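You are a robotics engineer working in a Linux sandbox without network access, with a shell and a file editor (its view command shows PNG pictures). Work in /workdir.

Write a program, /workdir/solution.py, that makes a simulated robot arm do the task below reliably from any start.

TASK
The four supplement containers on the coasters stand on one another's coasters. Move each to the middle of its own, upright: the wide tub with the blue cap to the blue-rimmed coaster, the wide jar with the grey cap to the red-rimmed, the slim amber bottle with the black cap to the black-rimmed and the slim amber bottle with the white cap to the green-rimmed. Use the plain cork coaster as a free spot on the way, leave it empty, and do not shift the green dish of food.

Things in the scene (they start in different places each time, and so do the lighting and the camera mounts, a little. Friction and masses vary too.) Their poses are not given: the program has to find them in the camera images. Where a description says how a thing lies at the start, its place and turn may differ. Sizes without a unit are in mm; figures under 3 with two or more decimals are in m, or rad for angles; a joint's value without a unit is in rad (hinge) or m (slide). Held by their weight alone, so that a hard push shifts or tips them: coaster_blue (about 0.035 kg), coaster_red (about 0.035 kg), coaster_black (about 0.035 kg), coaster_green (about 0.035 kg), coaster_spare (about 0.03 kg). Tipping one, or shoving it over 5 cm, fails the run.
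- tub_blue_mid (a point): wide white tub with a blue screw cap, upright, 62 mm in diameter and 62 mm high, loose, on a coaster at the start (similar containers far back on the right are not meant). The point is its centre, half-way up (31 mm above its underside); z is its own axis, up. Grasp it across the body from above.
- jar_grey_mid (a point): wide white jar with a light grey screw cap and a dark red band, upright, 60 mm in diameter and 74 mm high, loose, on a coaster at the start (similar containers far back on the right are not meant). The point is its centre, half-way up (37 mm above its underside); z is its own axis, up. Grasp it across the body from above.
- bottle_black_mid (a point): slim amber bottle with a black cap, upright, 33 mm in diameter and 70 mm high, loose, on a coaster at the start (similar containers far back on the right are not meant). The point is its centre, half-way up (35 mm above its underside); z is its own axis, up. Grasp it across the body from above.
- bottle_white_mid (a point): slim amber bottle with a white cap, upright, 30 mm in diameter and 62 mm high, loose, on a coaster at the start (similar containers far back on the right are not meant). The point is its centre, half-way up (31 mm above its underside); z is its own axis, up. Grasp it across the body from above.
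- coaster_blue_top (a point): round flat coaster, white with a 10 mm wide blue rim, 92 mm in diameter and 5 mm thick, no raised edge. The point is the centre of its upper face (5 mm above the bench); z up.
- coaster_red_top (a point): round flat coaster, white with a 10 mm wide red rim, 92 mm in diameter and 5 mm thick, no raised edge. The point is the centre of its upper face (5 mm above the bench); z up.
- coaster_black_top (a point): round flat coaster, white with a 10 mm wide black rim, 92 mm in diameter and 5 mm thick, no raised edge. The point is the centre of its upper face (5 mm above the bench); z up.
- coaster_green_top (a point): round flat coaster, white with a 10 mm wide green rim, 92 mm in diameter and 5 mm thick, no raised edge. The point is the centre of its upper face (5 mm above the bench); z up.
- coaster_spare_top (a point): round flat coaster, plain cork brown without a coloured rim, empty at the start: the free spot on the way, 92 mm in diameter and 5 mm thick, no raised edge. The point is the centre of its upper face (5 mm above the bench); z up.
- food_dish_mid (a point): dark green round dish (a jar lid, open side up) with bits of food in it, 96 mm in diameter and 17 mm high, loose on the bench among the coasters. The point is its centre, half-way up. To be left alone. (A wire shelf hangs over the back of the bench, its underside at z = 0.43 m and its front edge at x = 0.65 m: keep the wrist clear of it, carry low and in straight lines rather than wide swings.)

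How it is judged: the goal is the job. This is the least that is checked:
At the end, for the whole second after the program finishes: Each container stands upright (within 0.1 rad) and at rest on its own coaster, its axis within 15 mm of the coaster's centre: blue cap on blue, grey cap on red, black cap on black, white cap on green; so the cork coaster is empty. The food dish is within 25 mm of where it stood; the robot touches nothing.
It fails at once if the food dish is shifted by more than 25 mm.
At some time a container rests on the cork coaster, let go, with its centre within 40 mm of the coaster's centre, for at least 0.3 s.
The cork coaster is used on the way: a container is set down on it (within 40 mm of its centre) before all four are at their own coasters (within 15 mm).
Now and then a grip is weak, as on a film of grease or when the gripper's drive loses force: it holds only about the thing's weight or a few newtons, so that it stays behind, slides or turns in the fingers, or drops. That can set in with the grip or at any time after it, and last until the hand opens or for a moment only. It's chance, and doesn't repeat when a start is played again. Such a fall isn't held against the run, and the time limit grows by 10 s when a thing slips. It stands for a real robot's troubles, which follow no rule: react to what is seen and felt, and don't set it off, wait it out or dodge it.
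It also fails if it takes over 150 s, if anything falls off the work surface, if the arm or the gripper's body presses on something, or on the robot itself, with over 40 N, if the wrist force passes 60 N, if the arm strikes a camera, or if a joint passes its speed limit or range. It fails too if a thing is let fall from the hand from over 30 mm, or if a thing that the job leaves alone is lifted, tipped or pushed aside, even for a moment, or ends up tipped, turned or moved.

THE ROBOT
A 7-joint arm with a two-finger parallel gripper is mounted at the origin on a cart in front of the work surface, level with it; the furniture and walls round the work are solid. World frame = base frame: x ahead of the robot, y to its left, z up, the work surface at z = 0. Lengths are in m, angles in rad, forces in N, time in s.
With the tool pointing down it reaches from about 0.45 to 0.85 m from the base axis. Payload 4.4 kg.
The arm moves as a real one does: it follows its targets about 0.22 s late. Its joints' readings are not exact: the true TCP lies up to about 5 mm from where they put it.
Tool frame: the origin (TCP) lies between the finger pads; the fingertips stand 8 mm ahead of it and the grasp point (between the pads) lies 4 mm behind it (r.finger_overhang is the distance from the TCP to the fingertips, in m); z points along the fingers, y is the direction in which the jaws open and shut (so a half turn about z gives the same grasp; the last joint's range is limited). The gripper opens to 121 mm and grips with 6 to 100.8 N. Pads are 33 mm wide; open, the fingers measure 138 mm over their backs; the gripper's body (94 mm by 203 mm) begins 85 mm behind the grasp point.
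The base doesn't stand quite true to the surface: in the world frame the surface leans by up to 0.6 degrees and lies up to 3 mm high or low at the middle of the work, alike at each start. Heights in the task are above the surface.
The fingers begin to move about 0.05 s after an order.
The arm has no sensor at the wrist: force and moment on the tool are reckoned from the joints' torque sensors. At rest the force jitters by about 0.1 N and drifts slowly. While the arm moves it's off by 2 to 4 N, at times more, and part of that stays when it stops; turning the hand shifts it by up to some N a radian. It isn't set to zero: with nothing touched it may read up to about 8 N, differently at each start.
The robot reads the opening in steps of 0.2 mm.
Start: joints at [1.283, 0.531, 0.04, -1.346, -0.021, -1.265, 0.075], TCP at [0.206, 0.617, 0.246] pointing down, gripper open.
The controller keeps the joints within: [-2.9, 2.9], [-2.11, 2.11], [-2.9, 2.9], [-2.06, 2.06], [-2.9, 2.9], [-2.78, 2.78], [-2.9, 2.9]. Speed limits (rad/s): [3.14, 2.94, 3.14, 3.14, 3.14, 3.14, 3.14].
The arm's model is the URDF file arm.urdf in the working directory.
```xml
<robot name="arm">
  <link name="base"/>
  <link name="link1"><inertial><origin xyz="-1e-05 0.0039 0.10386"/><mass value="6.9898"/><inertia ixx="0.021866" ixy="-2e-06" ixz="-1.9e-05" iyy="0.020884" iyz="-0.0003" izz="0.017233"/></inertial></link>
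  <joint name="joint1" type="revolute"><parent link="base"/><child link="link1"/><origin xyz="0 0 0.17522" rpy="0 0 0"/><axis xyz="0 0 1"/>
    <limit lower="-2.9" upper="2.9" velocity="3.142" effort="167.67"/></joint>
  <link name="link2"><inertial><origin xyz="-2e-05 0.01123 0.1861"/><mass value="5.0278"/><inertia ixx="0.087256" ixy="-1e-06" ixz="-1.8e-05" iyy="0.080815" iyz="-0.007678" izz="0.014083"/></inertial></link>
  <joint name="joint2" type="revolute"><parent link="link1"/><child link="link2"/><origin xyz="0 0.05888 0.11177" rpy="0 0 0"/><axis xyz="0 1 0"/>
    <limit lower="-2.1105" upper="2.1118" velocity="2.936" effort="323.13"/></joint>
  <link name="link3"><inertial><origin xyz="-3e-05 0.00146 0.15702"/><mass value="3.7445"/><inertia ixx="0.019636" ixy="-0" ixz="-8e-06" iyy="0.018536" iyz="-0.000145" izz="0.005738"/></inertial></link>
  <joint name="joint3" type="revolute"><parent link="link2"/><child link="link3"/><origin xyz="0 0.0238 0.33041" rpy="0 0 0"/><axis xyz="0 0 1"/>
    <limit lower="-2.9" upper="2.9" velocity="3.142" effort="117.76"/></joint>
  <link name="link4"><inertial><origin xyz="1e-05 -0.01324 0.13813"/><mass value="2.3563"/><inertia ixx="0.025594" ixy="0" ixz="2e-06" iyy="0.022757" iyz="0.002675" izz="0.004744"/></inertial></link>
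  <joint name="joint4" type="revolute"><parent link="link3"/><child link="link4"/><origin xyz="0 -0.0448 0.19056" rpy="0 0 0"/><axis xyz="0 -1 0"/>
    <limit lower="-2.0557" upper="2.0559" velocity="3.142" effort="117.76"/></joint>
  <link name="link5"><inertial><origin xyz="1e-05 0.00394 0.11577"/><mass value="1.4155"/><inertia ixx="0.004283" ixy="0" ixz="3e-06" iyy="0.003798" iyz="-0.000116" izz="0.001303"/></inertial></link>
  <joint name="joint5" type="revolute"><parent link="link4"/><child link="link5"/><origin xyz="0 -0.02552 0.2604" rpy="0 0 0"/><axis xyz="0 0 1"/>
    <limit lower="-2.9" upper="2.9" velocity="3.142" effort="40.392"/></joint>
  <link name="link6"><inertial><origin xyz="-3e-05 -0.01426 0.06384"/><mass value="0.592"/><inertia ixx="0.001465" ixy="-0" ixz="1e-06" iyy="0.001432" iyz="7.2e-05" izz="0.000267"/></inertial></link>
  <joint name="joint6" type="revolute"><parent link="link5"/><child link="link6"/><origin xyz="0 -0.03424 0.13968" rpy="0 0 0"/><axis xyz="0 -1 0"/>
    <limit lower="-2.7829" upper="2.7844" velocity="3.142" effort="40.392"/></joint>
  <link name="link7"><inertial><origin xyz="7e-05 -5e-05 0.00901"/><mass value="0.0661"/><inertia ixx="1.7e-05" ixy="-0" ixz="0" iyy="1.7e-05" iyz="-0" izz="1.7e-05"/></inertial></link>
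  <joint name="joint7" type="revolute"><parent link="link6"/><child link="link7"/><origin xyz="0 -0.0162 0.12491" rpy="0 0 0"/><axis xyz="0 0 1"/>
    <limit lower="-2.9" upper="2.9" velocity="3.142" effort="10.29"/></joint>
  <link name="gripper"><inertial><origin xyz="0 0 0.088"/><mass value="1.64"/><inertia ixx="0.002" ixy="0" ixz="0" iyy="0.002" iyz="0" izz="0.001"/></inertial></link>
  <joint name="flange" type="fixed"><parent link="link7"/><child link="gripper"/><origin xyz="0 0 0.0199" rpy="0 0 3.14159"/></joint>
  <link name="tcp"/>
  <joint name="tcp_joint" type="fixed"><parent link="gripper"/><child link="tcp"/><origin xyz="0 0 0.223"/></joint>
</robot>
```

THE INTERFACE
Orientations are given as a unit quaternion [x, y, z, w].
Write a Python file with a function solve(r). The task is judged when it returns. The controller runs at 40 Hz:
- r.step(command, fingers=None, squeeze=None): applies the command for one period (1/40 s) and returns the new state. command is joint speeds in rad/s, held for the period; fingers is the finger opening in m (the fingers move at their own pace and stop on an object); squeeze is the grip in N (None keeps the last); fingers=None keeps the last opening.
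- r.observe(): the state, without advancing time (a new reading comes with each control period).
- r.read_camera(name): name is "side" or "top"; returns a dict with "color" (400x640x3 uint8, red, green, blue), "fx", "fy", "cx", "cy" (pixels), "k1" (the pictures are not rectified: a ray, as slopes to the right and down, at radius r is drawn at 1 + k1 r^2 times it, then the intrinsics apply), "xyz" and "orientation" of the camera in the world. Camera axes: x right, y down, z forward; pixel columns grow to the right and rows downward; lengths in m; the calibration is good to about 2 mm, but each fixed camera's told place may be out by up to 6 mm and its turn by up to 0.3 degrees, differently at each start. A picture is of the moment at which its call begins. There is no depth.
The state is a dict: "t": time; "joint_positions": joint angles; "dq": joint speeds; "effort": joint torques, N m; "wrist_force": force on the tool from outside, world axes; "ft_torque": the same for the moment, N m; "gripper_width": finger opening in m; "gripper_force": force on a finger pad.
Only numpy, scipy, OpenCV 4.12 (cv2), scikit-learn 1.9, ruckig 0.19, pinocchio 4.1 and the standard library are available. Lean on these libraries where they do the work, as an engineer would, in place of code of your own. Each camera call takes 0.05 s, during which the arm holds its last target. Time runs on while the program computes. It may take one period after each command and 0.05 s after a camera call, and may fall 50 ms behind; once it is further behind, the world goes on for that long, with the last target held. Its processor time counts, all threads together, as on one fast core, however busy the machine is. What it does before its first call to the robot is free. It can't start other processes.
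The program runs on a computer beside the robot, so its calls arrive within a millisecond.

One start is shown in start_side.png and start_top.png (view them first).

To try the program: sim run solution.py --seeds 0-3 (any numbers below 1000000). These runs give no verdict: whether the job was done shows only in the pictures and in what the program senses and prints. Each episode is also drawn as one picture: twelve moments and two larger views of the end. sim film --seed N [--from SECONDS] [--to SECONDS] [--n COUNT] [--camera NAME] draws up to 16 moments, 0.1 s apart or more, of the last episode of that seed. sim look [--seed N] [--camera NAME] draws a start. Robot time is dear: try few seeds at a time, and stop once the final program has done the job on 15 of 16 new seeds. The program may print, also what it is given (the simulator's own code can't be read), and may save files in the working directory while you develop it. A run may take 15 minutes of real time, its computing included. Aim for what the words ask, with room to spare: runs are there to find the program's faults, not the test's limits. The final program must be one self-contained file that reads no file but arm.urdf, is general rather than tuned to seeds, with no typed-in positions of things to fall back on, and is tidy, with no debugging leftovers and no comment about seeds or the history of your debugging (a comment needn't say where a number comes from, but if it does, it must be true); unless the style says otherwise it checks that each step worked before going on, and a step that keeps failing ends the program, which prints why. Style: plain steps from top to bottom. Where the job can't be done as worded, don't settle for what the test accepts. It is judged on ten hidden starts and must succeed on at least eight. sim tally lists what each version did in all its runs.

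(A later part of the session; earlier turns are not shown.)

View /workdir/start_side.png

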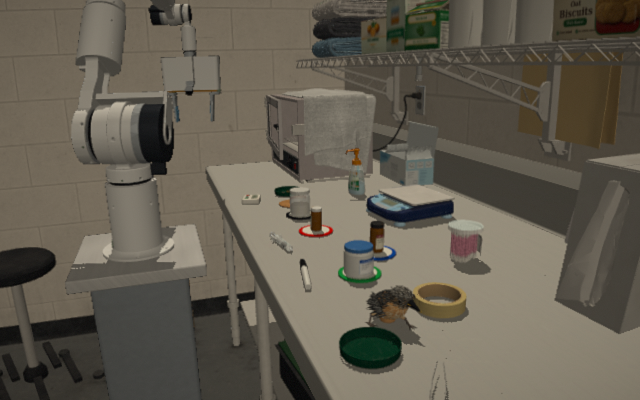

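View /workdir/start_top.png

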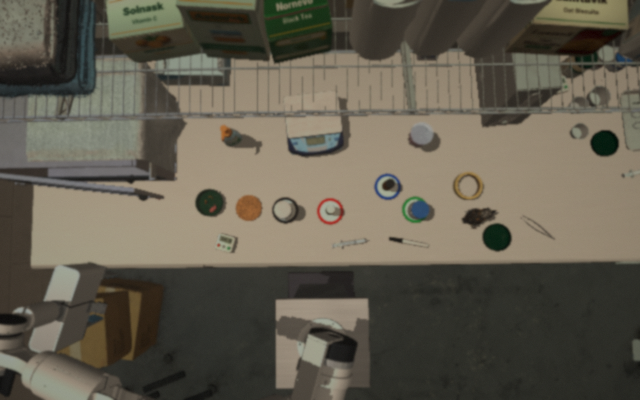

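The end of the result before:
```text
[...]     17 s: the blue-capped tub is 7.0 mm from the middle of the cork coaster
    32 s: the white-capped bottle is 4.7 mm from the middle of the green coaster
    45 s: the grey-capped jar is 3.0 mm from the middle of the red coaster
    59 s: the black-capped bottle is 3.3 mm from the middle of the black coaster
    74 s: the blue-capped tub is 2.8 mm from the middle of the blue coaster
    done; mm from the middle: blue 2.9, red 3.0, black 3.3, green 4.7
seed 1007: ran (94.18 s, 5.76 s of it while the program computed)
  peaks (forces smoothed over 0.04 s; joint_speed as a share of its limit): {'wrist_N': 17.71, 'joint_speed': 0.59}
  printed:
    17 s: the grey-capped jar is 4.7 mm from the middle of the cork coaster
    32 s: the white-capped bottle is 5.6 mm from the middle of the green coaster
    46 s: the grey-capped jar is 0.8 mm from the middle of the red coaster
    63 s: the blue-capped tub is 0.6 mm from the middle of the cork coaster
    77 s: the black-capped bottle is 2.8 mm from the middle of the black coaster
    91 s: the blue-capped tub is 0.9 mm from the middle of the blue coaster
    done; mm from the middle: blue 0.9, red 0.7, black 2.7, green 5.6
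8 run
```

```bash
cd /workdir; md5sum solution.py; sim tally; ls pics | grep _10
```

```text
00fc2b75c159b1b892a555aac33a9dd8  solution.py
version 1, grab.py: 8 runs, on seeds 0-7; peak wrist force 0 N, highest fall 0 mm, largest shift of a thing to be left alone 0 mm
version 2, probe.py: 1 runs, on seeds 0; peak wrist force 31 N, highest fall 0 mm, largest shift of a thing to be left alone 0 mm
version 3, grab.py: 32 runs, on seeds 8-39; peak wrist force 0 N, highest fall 0 mm, largest shift of a thing to be left alone 0 mm
version 4, logged.py: 4 runs, on seeds 0-3; peak wrist force 24 N, highest fall 0 mm, largest shift of a thing to be left alone 0 mm
version 5, logged.py: 8 runs, on seeds 4-11; peak wrist force 20 N, highest fall 0 mm, largest shift of a thing to be left alone 0 mm
version 6, faulty.py: 4 runs, on seeds 12-15; peak wrist force 21 N, highest fall 12 mm, largest shift of a thing to be left alone 13 mm
version 7, faulty.py: 2 runs, on seeds 13-14; peak wrist force 19 N, highest fall 11 mm, largest shift of a thing to be left alone 1 mm
version 8, logged.py: 2 runs, on seeds 14-15; peak wrist force 23 N, highest fall 0 mm, largest shift of a thing to be left alone 0 mm
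version 9, solution.py as it stands: 8 runs, on seeds 1000-1007; peak wrist force 22 N, highest fall 0 mm, largest shift of a thing to be left alone 0 mm
film_53_10.png
film_69_1000.png
film_69_1001.png
film_69_1002.png
film_69_1003.png
film_69_1004.png
film_69_1005.png
film_69_1006.png
film_69_1007.png
```

```bash
cd /workdir; sim run solution.py --seeds 1008-1015 | grep -v "drawn"; sim tally | tail -1
python - <<'E'
import cv2,glob,numpy as np
fs=sorted(glob.glob('pics/film_*_10[01][0-9].png'),key=lambda f:f[-8:]);T=[];S=[]
for f in fs:
    im=cv2.imread(f)
    t=cv2.resize(im[835:955,140:480],None,fx=2.6,fy=2.6,interpolation=cv2.INTER_CUBIC);cv2.putText(t,f[-8:-4],(5,25),0,.8,(255,0,0),2);T.append(t)
    s=cv2.resize(im[850:1030,820:1030],None,fx=2.2,fy=2.2,interpolation=cv2.INTER_CUBIC);cv2.putText(s,f[-8:-4],(5,25),0,.8,(255,0,0),2);S.append(s)
cv2.imwrite('dev/T.png',np.vstack([np.hstack(T[i:i+2]) for i in range(0,16,2)]))
cv2.imwrite('dev/S.png',np.vstack([np.hstack(S[i:i+4]) for i in range(0,16,4)]))
E
```

View /workdir/dev/T.png

View /workdir/dev/S.png

```text
seed 1008: ran (81.69 s, 5.39 s of it while the program computed)
  peaks (forces smoothed over 0.04 s; joint_speed as a share of its limit): {'wrist_N': 18.29, 'joint_speed': 0.6}
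  printed:
    15 s: the black-capped bottle is 8.4 mm from the middle of the cork coaster
    33 s: the blue-capped tub is 6.8 mm from the middle of the blue coaster
    48 s: the white-capped bottle is 1.6 mm from the middle of the green coaster
    61 s: the grey-capped jar is 3.4 mm from the middle of the red coaster
    79 s: the black-capped bottle is 3.2 mm from the middle of the black coaster
    done; mm from the middle: blue 6.8, red 3.4, black 3.2, green 1.6
seed 1009: ran (80.73 s, 5.63 s of it while the program computed)
  peaks (forces smoothed over 0.04 s; joint_speed as a share of its limit): {'wrist_N': 22.29, 'joint_speed': 0.6}
  printed:
    weak or wrong grip: 3.8 N at 58.4 mm
    17 s: the grey-capped jar is 8.5 mm from the middle of the cork coaster
    32 s: the white-capped bottle is 2.1 mm from the middle of the green coaster
    49 s: the blue-capped tub is 2.4 mm from the middle of the blue coaster
    63 s: the black-capped bottle is 3.9 mm from the middle of the black coaster
    78 s: the grey-capped jar is 0.8 mm from the middle of the red coaster
    done; mm from the middle: blue 2.4, red 0.7, black 4.0, green 2.1
seed 1010: ran (78.55 s, 5.4 s of it while the program computed)
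  peaks (forces smoothed over 0.04 s; joint_speed as a share of its limit): {'wrist_N': 18.79, 'joint_speed': 0.6}
  printed:
    weak or wrong grip: 8.0 N at 28.8 mm
    20 s: the white-capped bottle is 5.1 mm from the middle of the cork coaster
    35 s: the blue-capped tub is 3.4 mm from the middle of the blue coaster
    48 s: the black-capped bottle is 1.5 mm from the middle of the black coaster
    62 s: the grey-capped jar is 1.1 mm from the middle of the red coaster
    76 s: the white-capped bottle is 0.4 mm from the middle of the green coaster
    done; mm from the middle: blue 3.3, red 1.1, black 1.5, green 0.4
seed 1011: ran (79.46 s, 5.26 s of it while the program computed)
  peaks (forces smoothed over 0.04 s; joint_speed as a share of its limit): {'wrist_N': 21.47, 'joint_speed': 0.6}
  printed:
    17 s: the grey-capped jar is 14.3 mm from the middle of the cork coaster
    33 s: the white-capped bottle is 2.9 mm from the middle of the green coaster
    49 s: the blue-capped tub is 5.5 mm from the middle of the blue coaster
    63 s: the black-capped bottle is 2.5 mm from the middle of the black coaster
    77 s: the grey-capped jar is 1.6 mm from the middle of the red coaster
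    done; mm from the middle: blue 5.5, red 1.6, black 2.5, green 2.9
seed 1012: ran (76.46 s, 5.56 s of it while the program computed)
  peaks (forces smoothed over 0.04 s; joint_speed as a share of its limit): {'wrist_N': 20.88, 'joint_speed': 0.6}
  printed:
    17 s: the blue-capped tub is 15.3 mm from the middle of the cork coaster
    32 s: the black-capped bottle is 1.4 mm from the middle of the black coaster
    45 s: the grey-capped jar is 1.5 mm from the middle of the red coaster
    60 s: the white-capped bottle is 1.0 mm from the middle of the green coaster
    74 s: the blue-capped tub is 4.2 mm from the middle of the blue coaster
    done; mm from the middle: blue 4.2, red 1.4, black 1.4, green 1.1
seed 1013: ran (100.07 s, 5.59 s of it while the program computed)
  peaks (forces smoothed over 0.04 s; joint_speed as a share of its limit): {'wrist_N': 18.09, 'joint_speed': 0.6}
  printed:
    16 s: the grey-capped jar is 10.4 mm from the middle of the cork coaster
    33 s: the black-capped bottle is 1.1 mm from the middle of the black coaster
    51 s: the grey-capped jar is 5.0 mm from the middle of the red coaster
    68 s: the blue-capped tub is 1.1 mm from the middle of the cork coaster
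    81 s: the white-capped bottle is 0.5 mm from the middle of the green coaster
    97 s: the blue-capped tub is 2.9 mm from the middle of the blue coaster
    done; mm from the middle: blue 2.9, red 4.9, black 1.1, green 0.5
seed 1014: ran (95.37 s, 5.87 s of it while the program computed)
  peaks (forces smoothed over 0.04 s; joint_speed as a share of its limit): {'wrist_N': 20.41, 'joint_speed': 0.6}
  printed:
    16 s: the grey-capped jar is 0.6 mm from the middle of the cork coaster
    35 s: the black-capped bottle is 3.9 mm from the middle of the black coaster
    52 s: the grey-capped jar is 3.7 mm from the middle of the red coaster
    65 s: the blue-capped tub is 1.8 mm from the middle of the cork coaster
    79 s: the white-capped bottle is 1.7 mm from the middle of the green coaster
    92 s: the blue-capped tub is 2.6 mm from the middle of the blue coaster
    done; mm from the middle: blue 2.7, red 3.7, black 3.8, green 1.7
seed 1015: ran (103.94 s, 6.29 s of it while the program computed)
  peaks (forces smoothed over 0.04 s; joint_speed as a share of its limit): {'wrist_N': 20.04, 'joint_speed': 0.61}
  printed:
    17 s: the grey-capped jar is 11.8 mm from the middle of the cork coaster
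    weak or wrong grip: 4.2 N at 28.0 mm
    31 s: the white-capped bottle is 2.1 mm from the middle of the green coaster
    44 s: the grey-capped jar is 1.0 mm from the middle of the red coaster
    60 s: the blue-capped tub is 1.9 mm from the middle of the cork coaster
    74 s: the black-capped bottle is 7.0 mm from the middle of the black coaster
    85 s: the black-capped bottle is 0.6 mm from the middle of the black coaster
    101 s: the blue-capped tub is 1.8 mm from the middle of the blue coaster
    done; mm from the middle: blue 1.7, red 1.1, black 0.5, green 2.1
8 run
version 9, solution.py as it stands: 16 runs, on seeds 1000-1015; peak wrist force 22 N, highest fall 0 mm, largest shift of a thing to be left alone 0 mm
```

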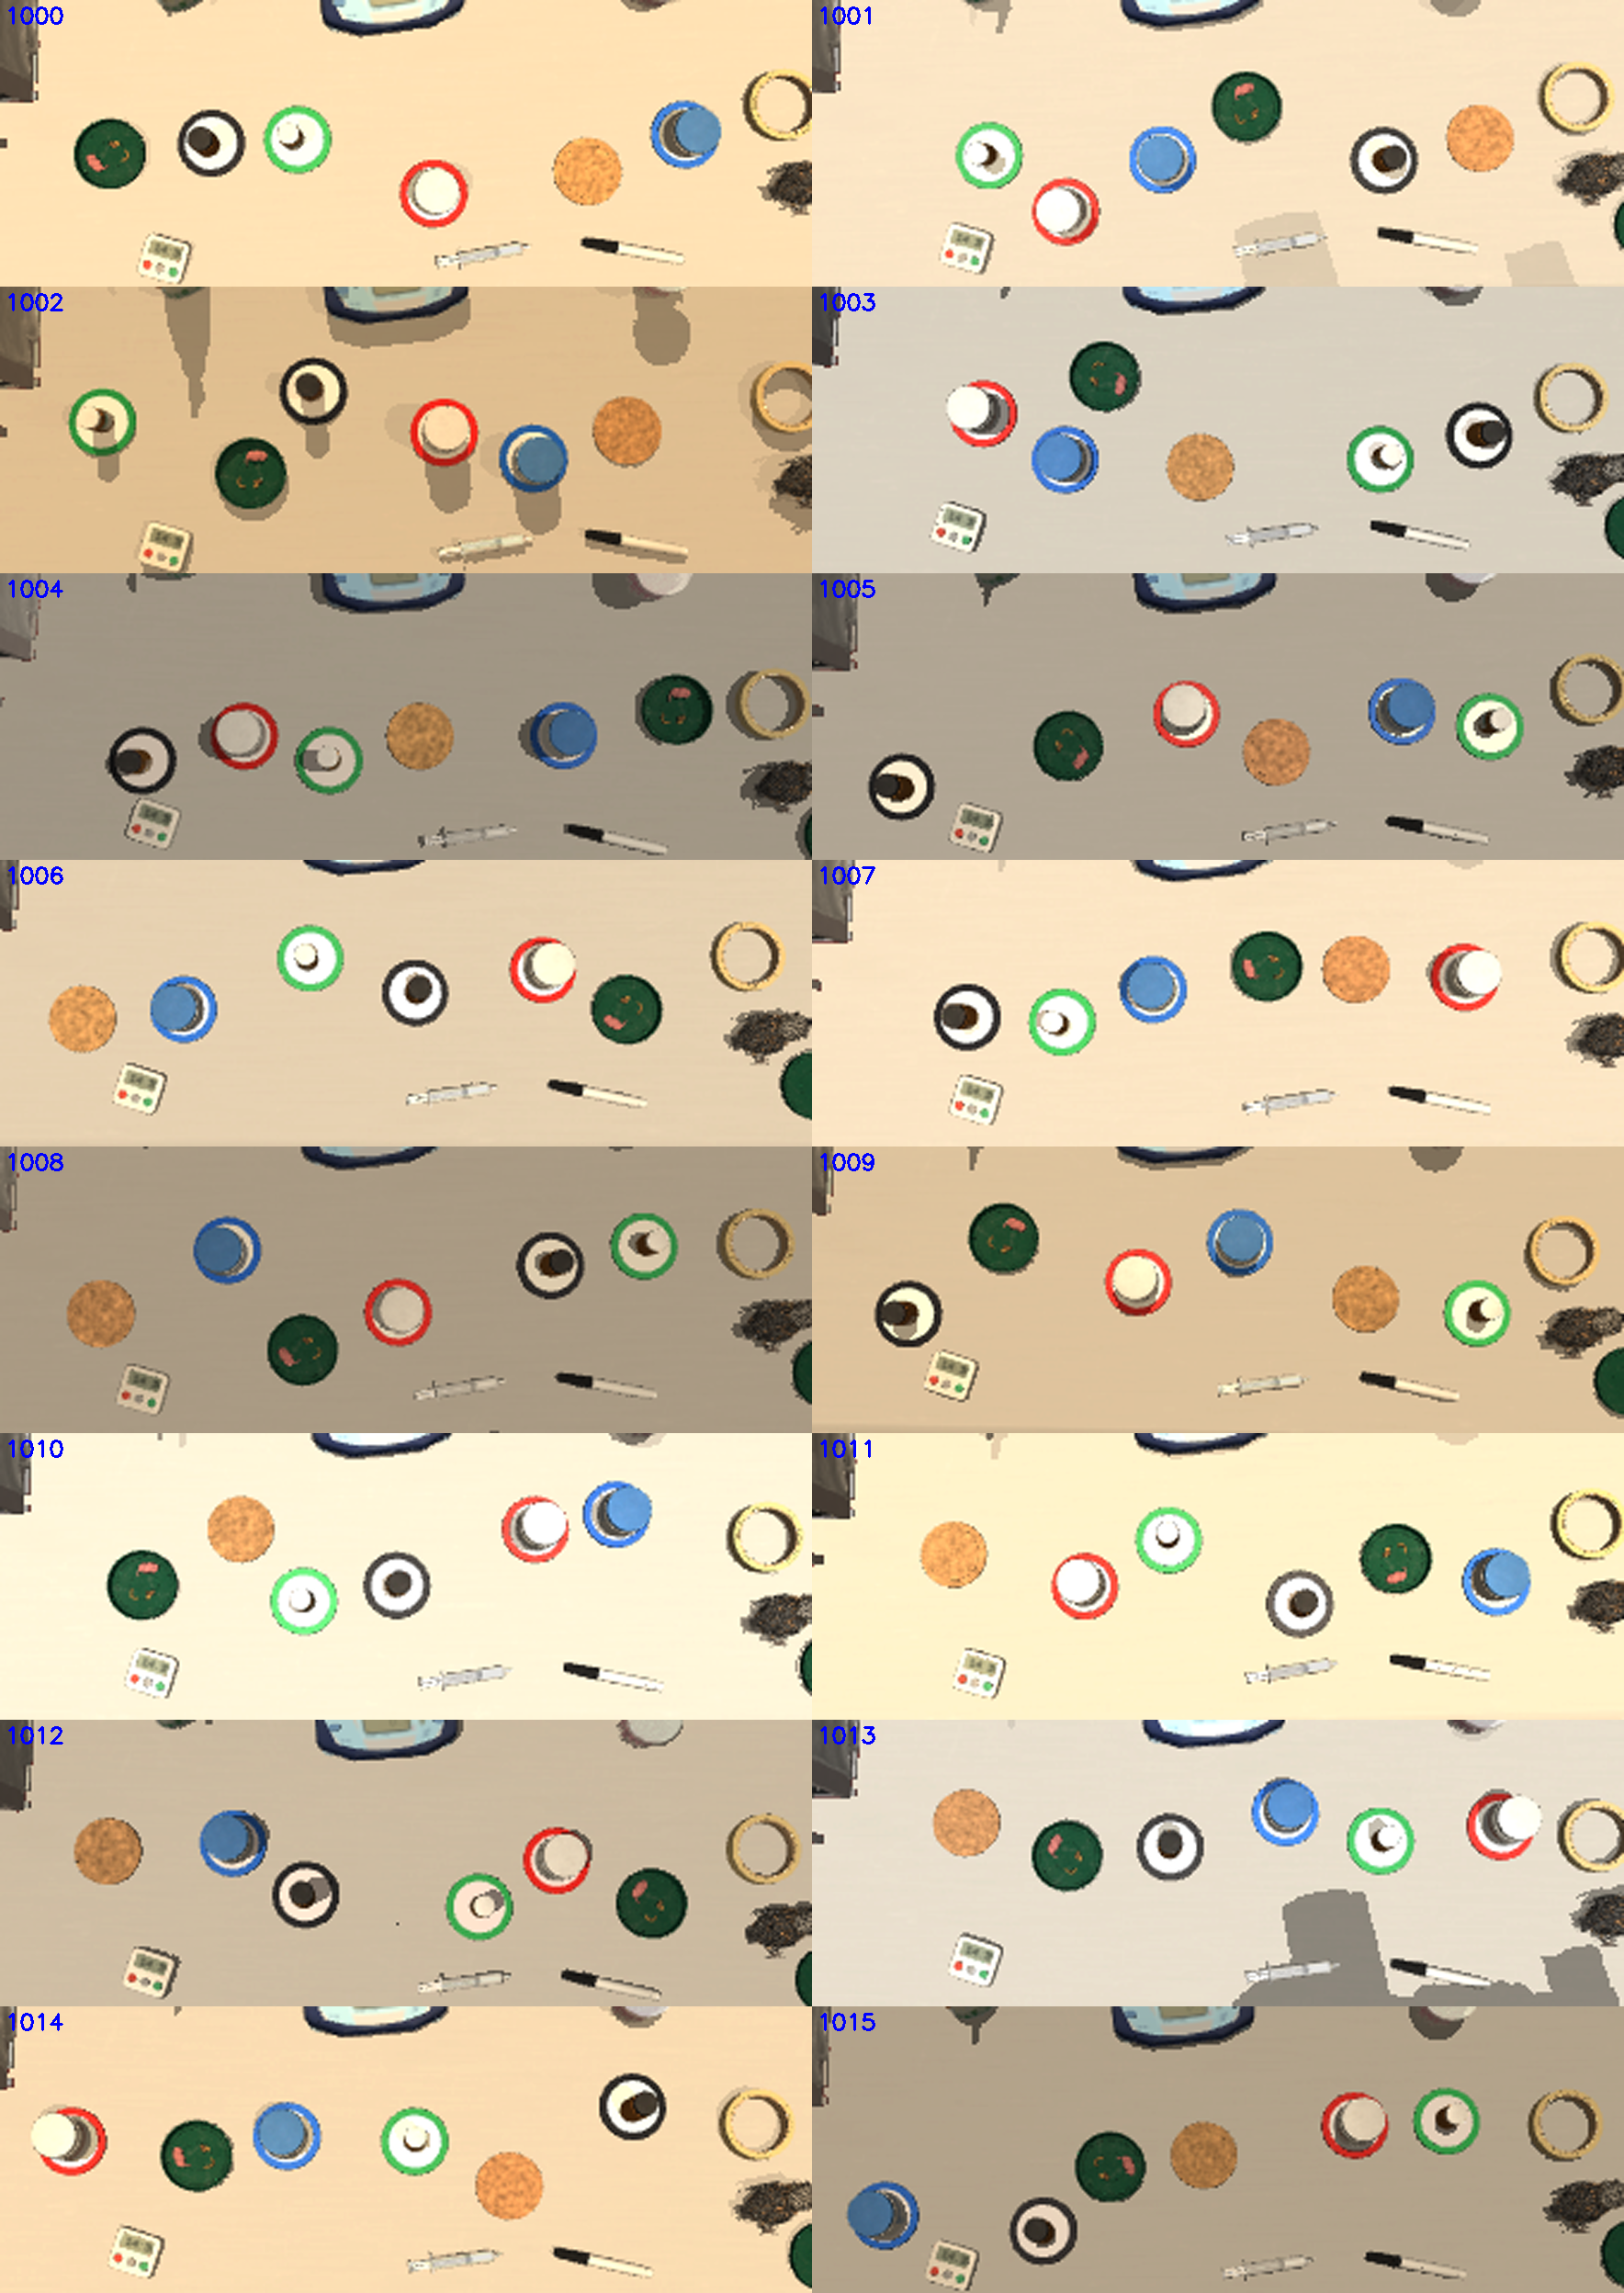

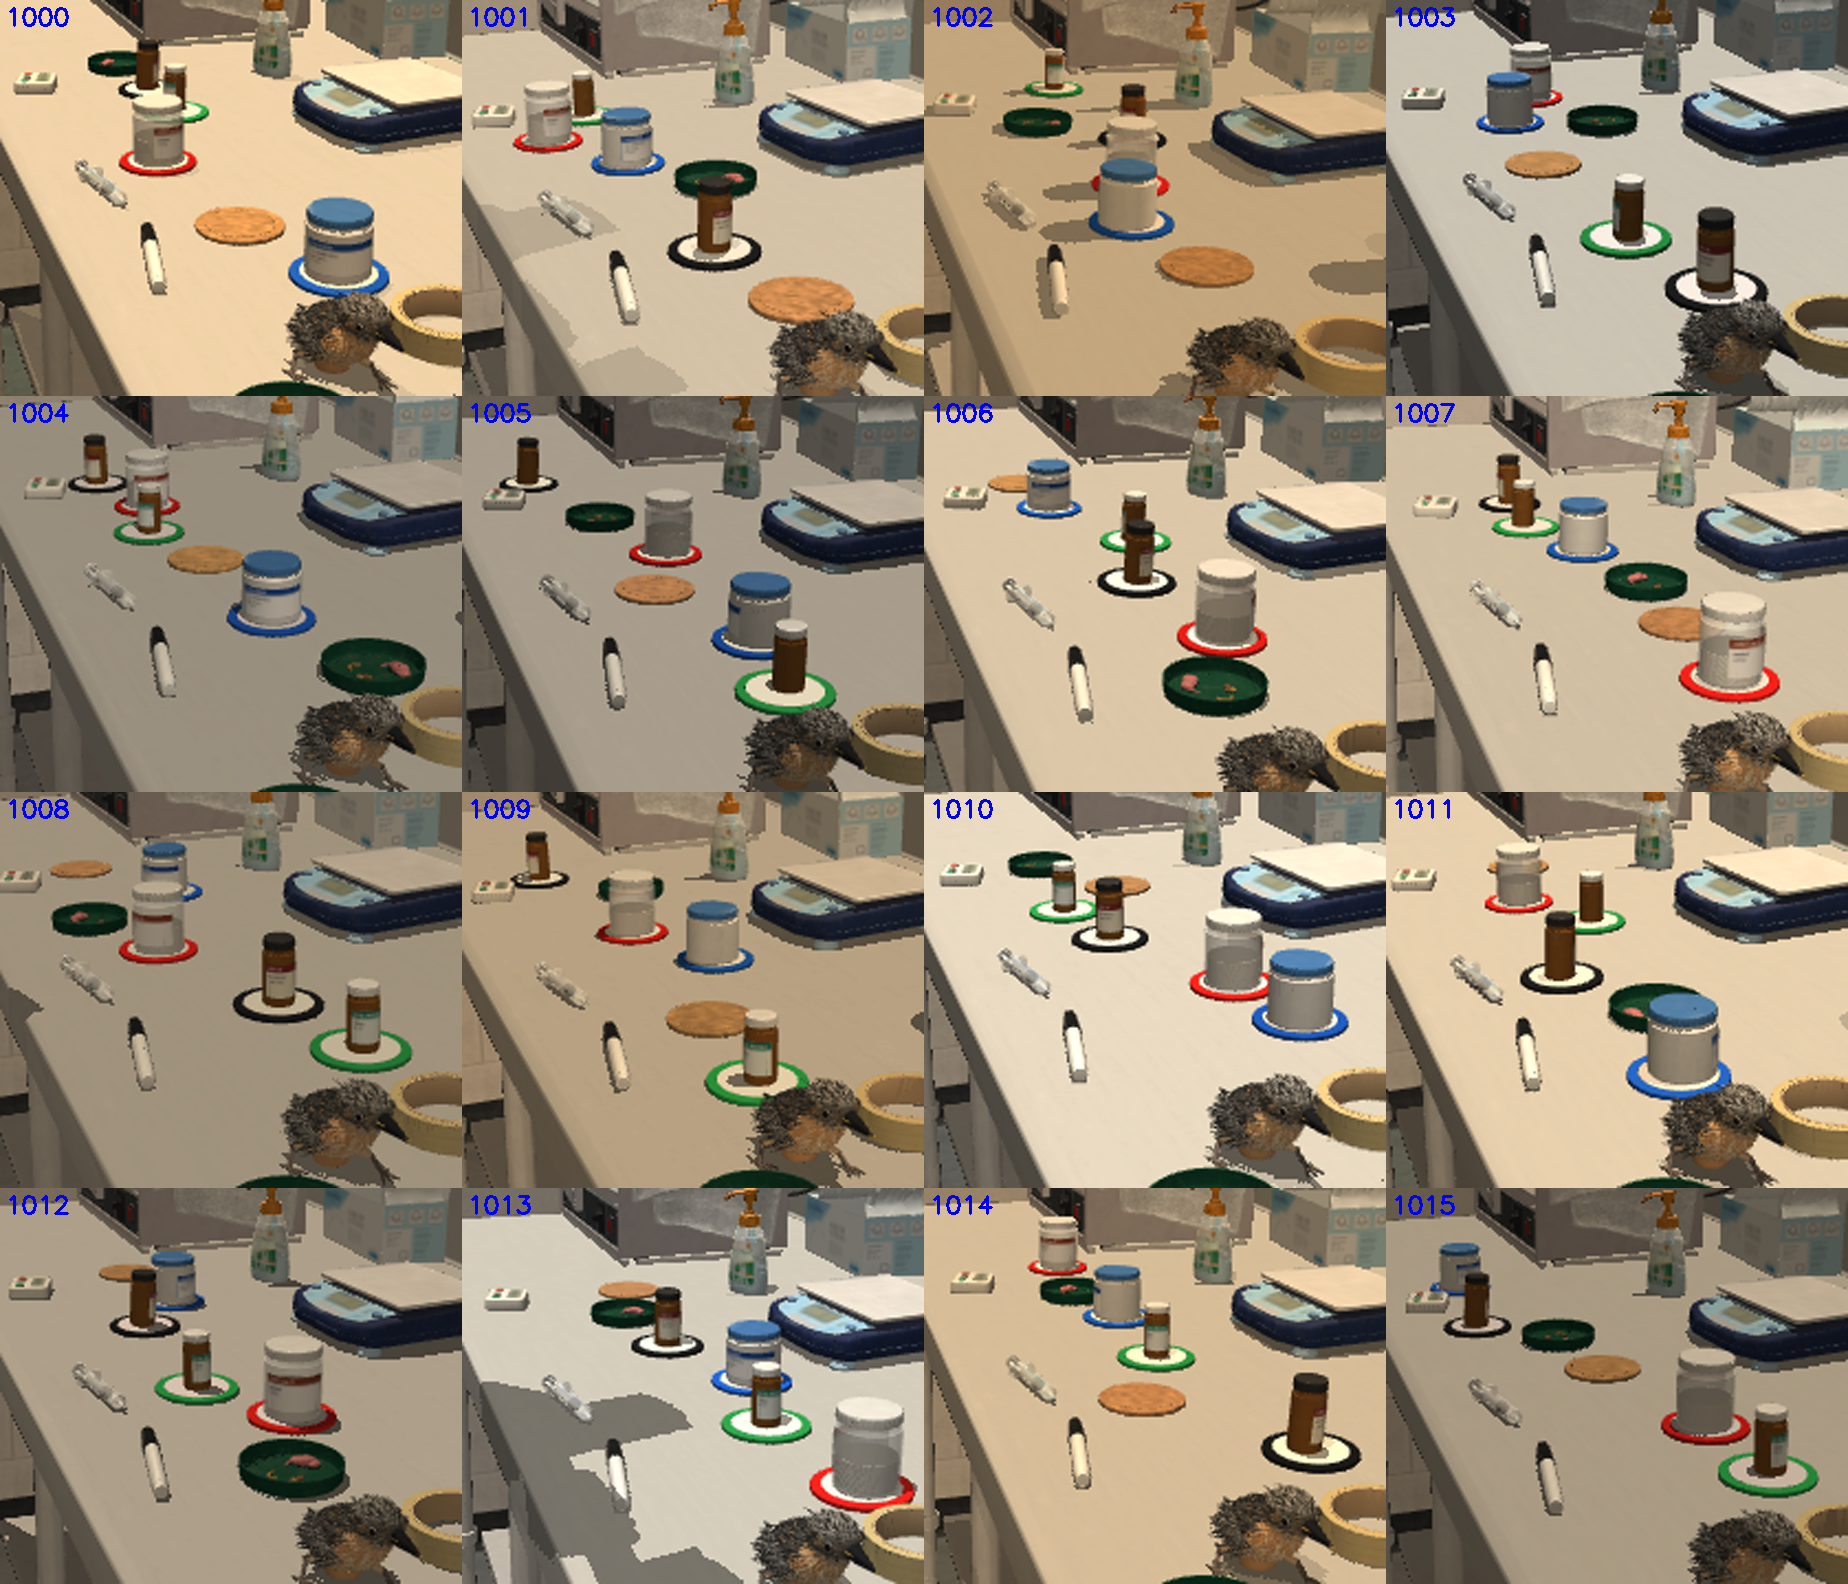

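```bash
cd /workdir; for f in *.py *.txt; do [ "$f" != solution.py ] && mv "$f" dev/; done; rm -rf __pycache__; ls; md5sum solution.py; grep -niE "seed|debug|pickle|open\(" solution.py; sim tally | tail -1
```

```text
arm.urdf
dev
pics
solution.py
start_side.png
start_top.png
00fc2b75c159b1b892a555aac33a9dd8  solution.py
version 9, solution.py as it stands: 16 runs, on seeds 1000-1015; peak wrist force 22 N, highest fall 0 mm, largest shift of a thing to be left alone 0 mm
```

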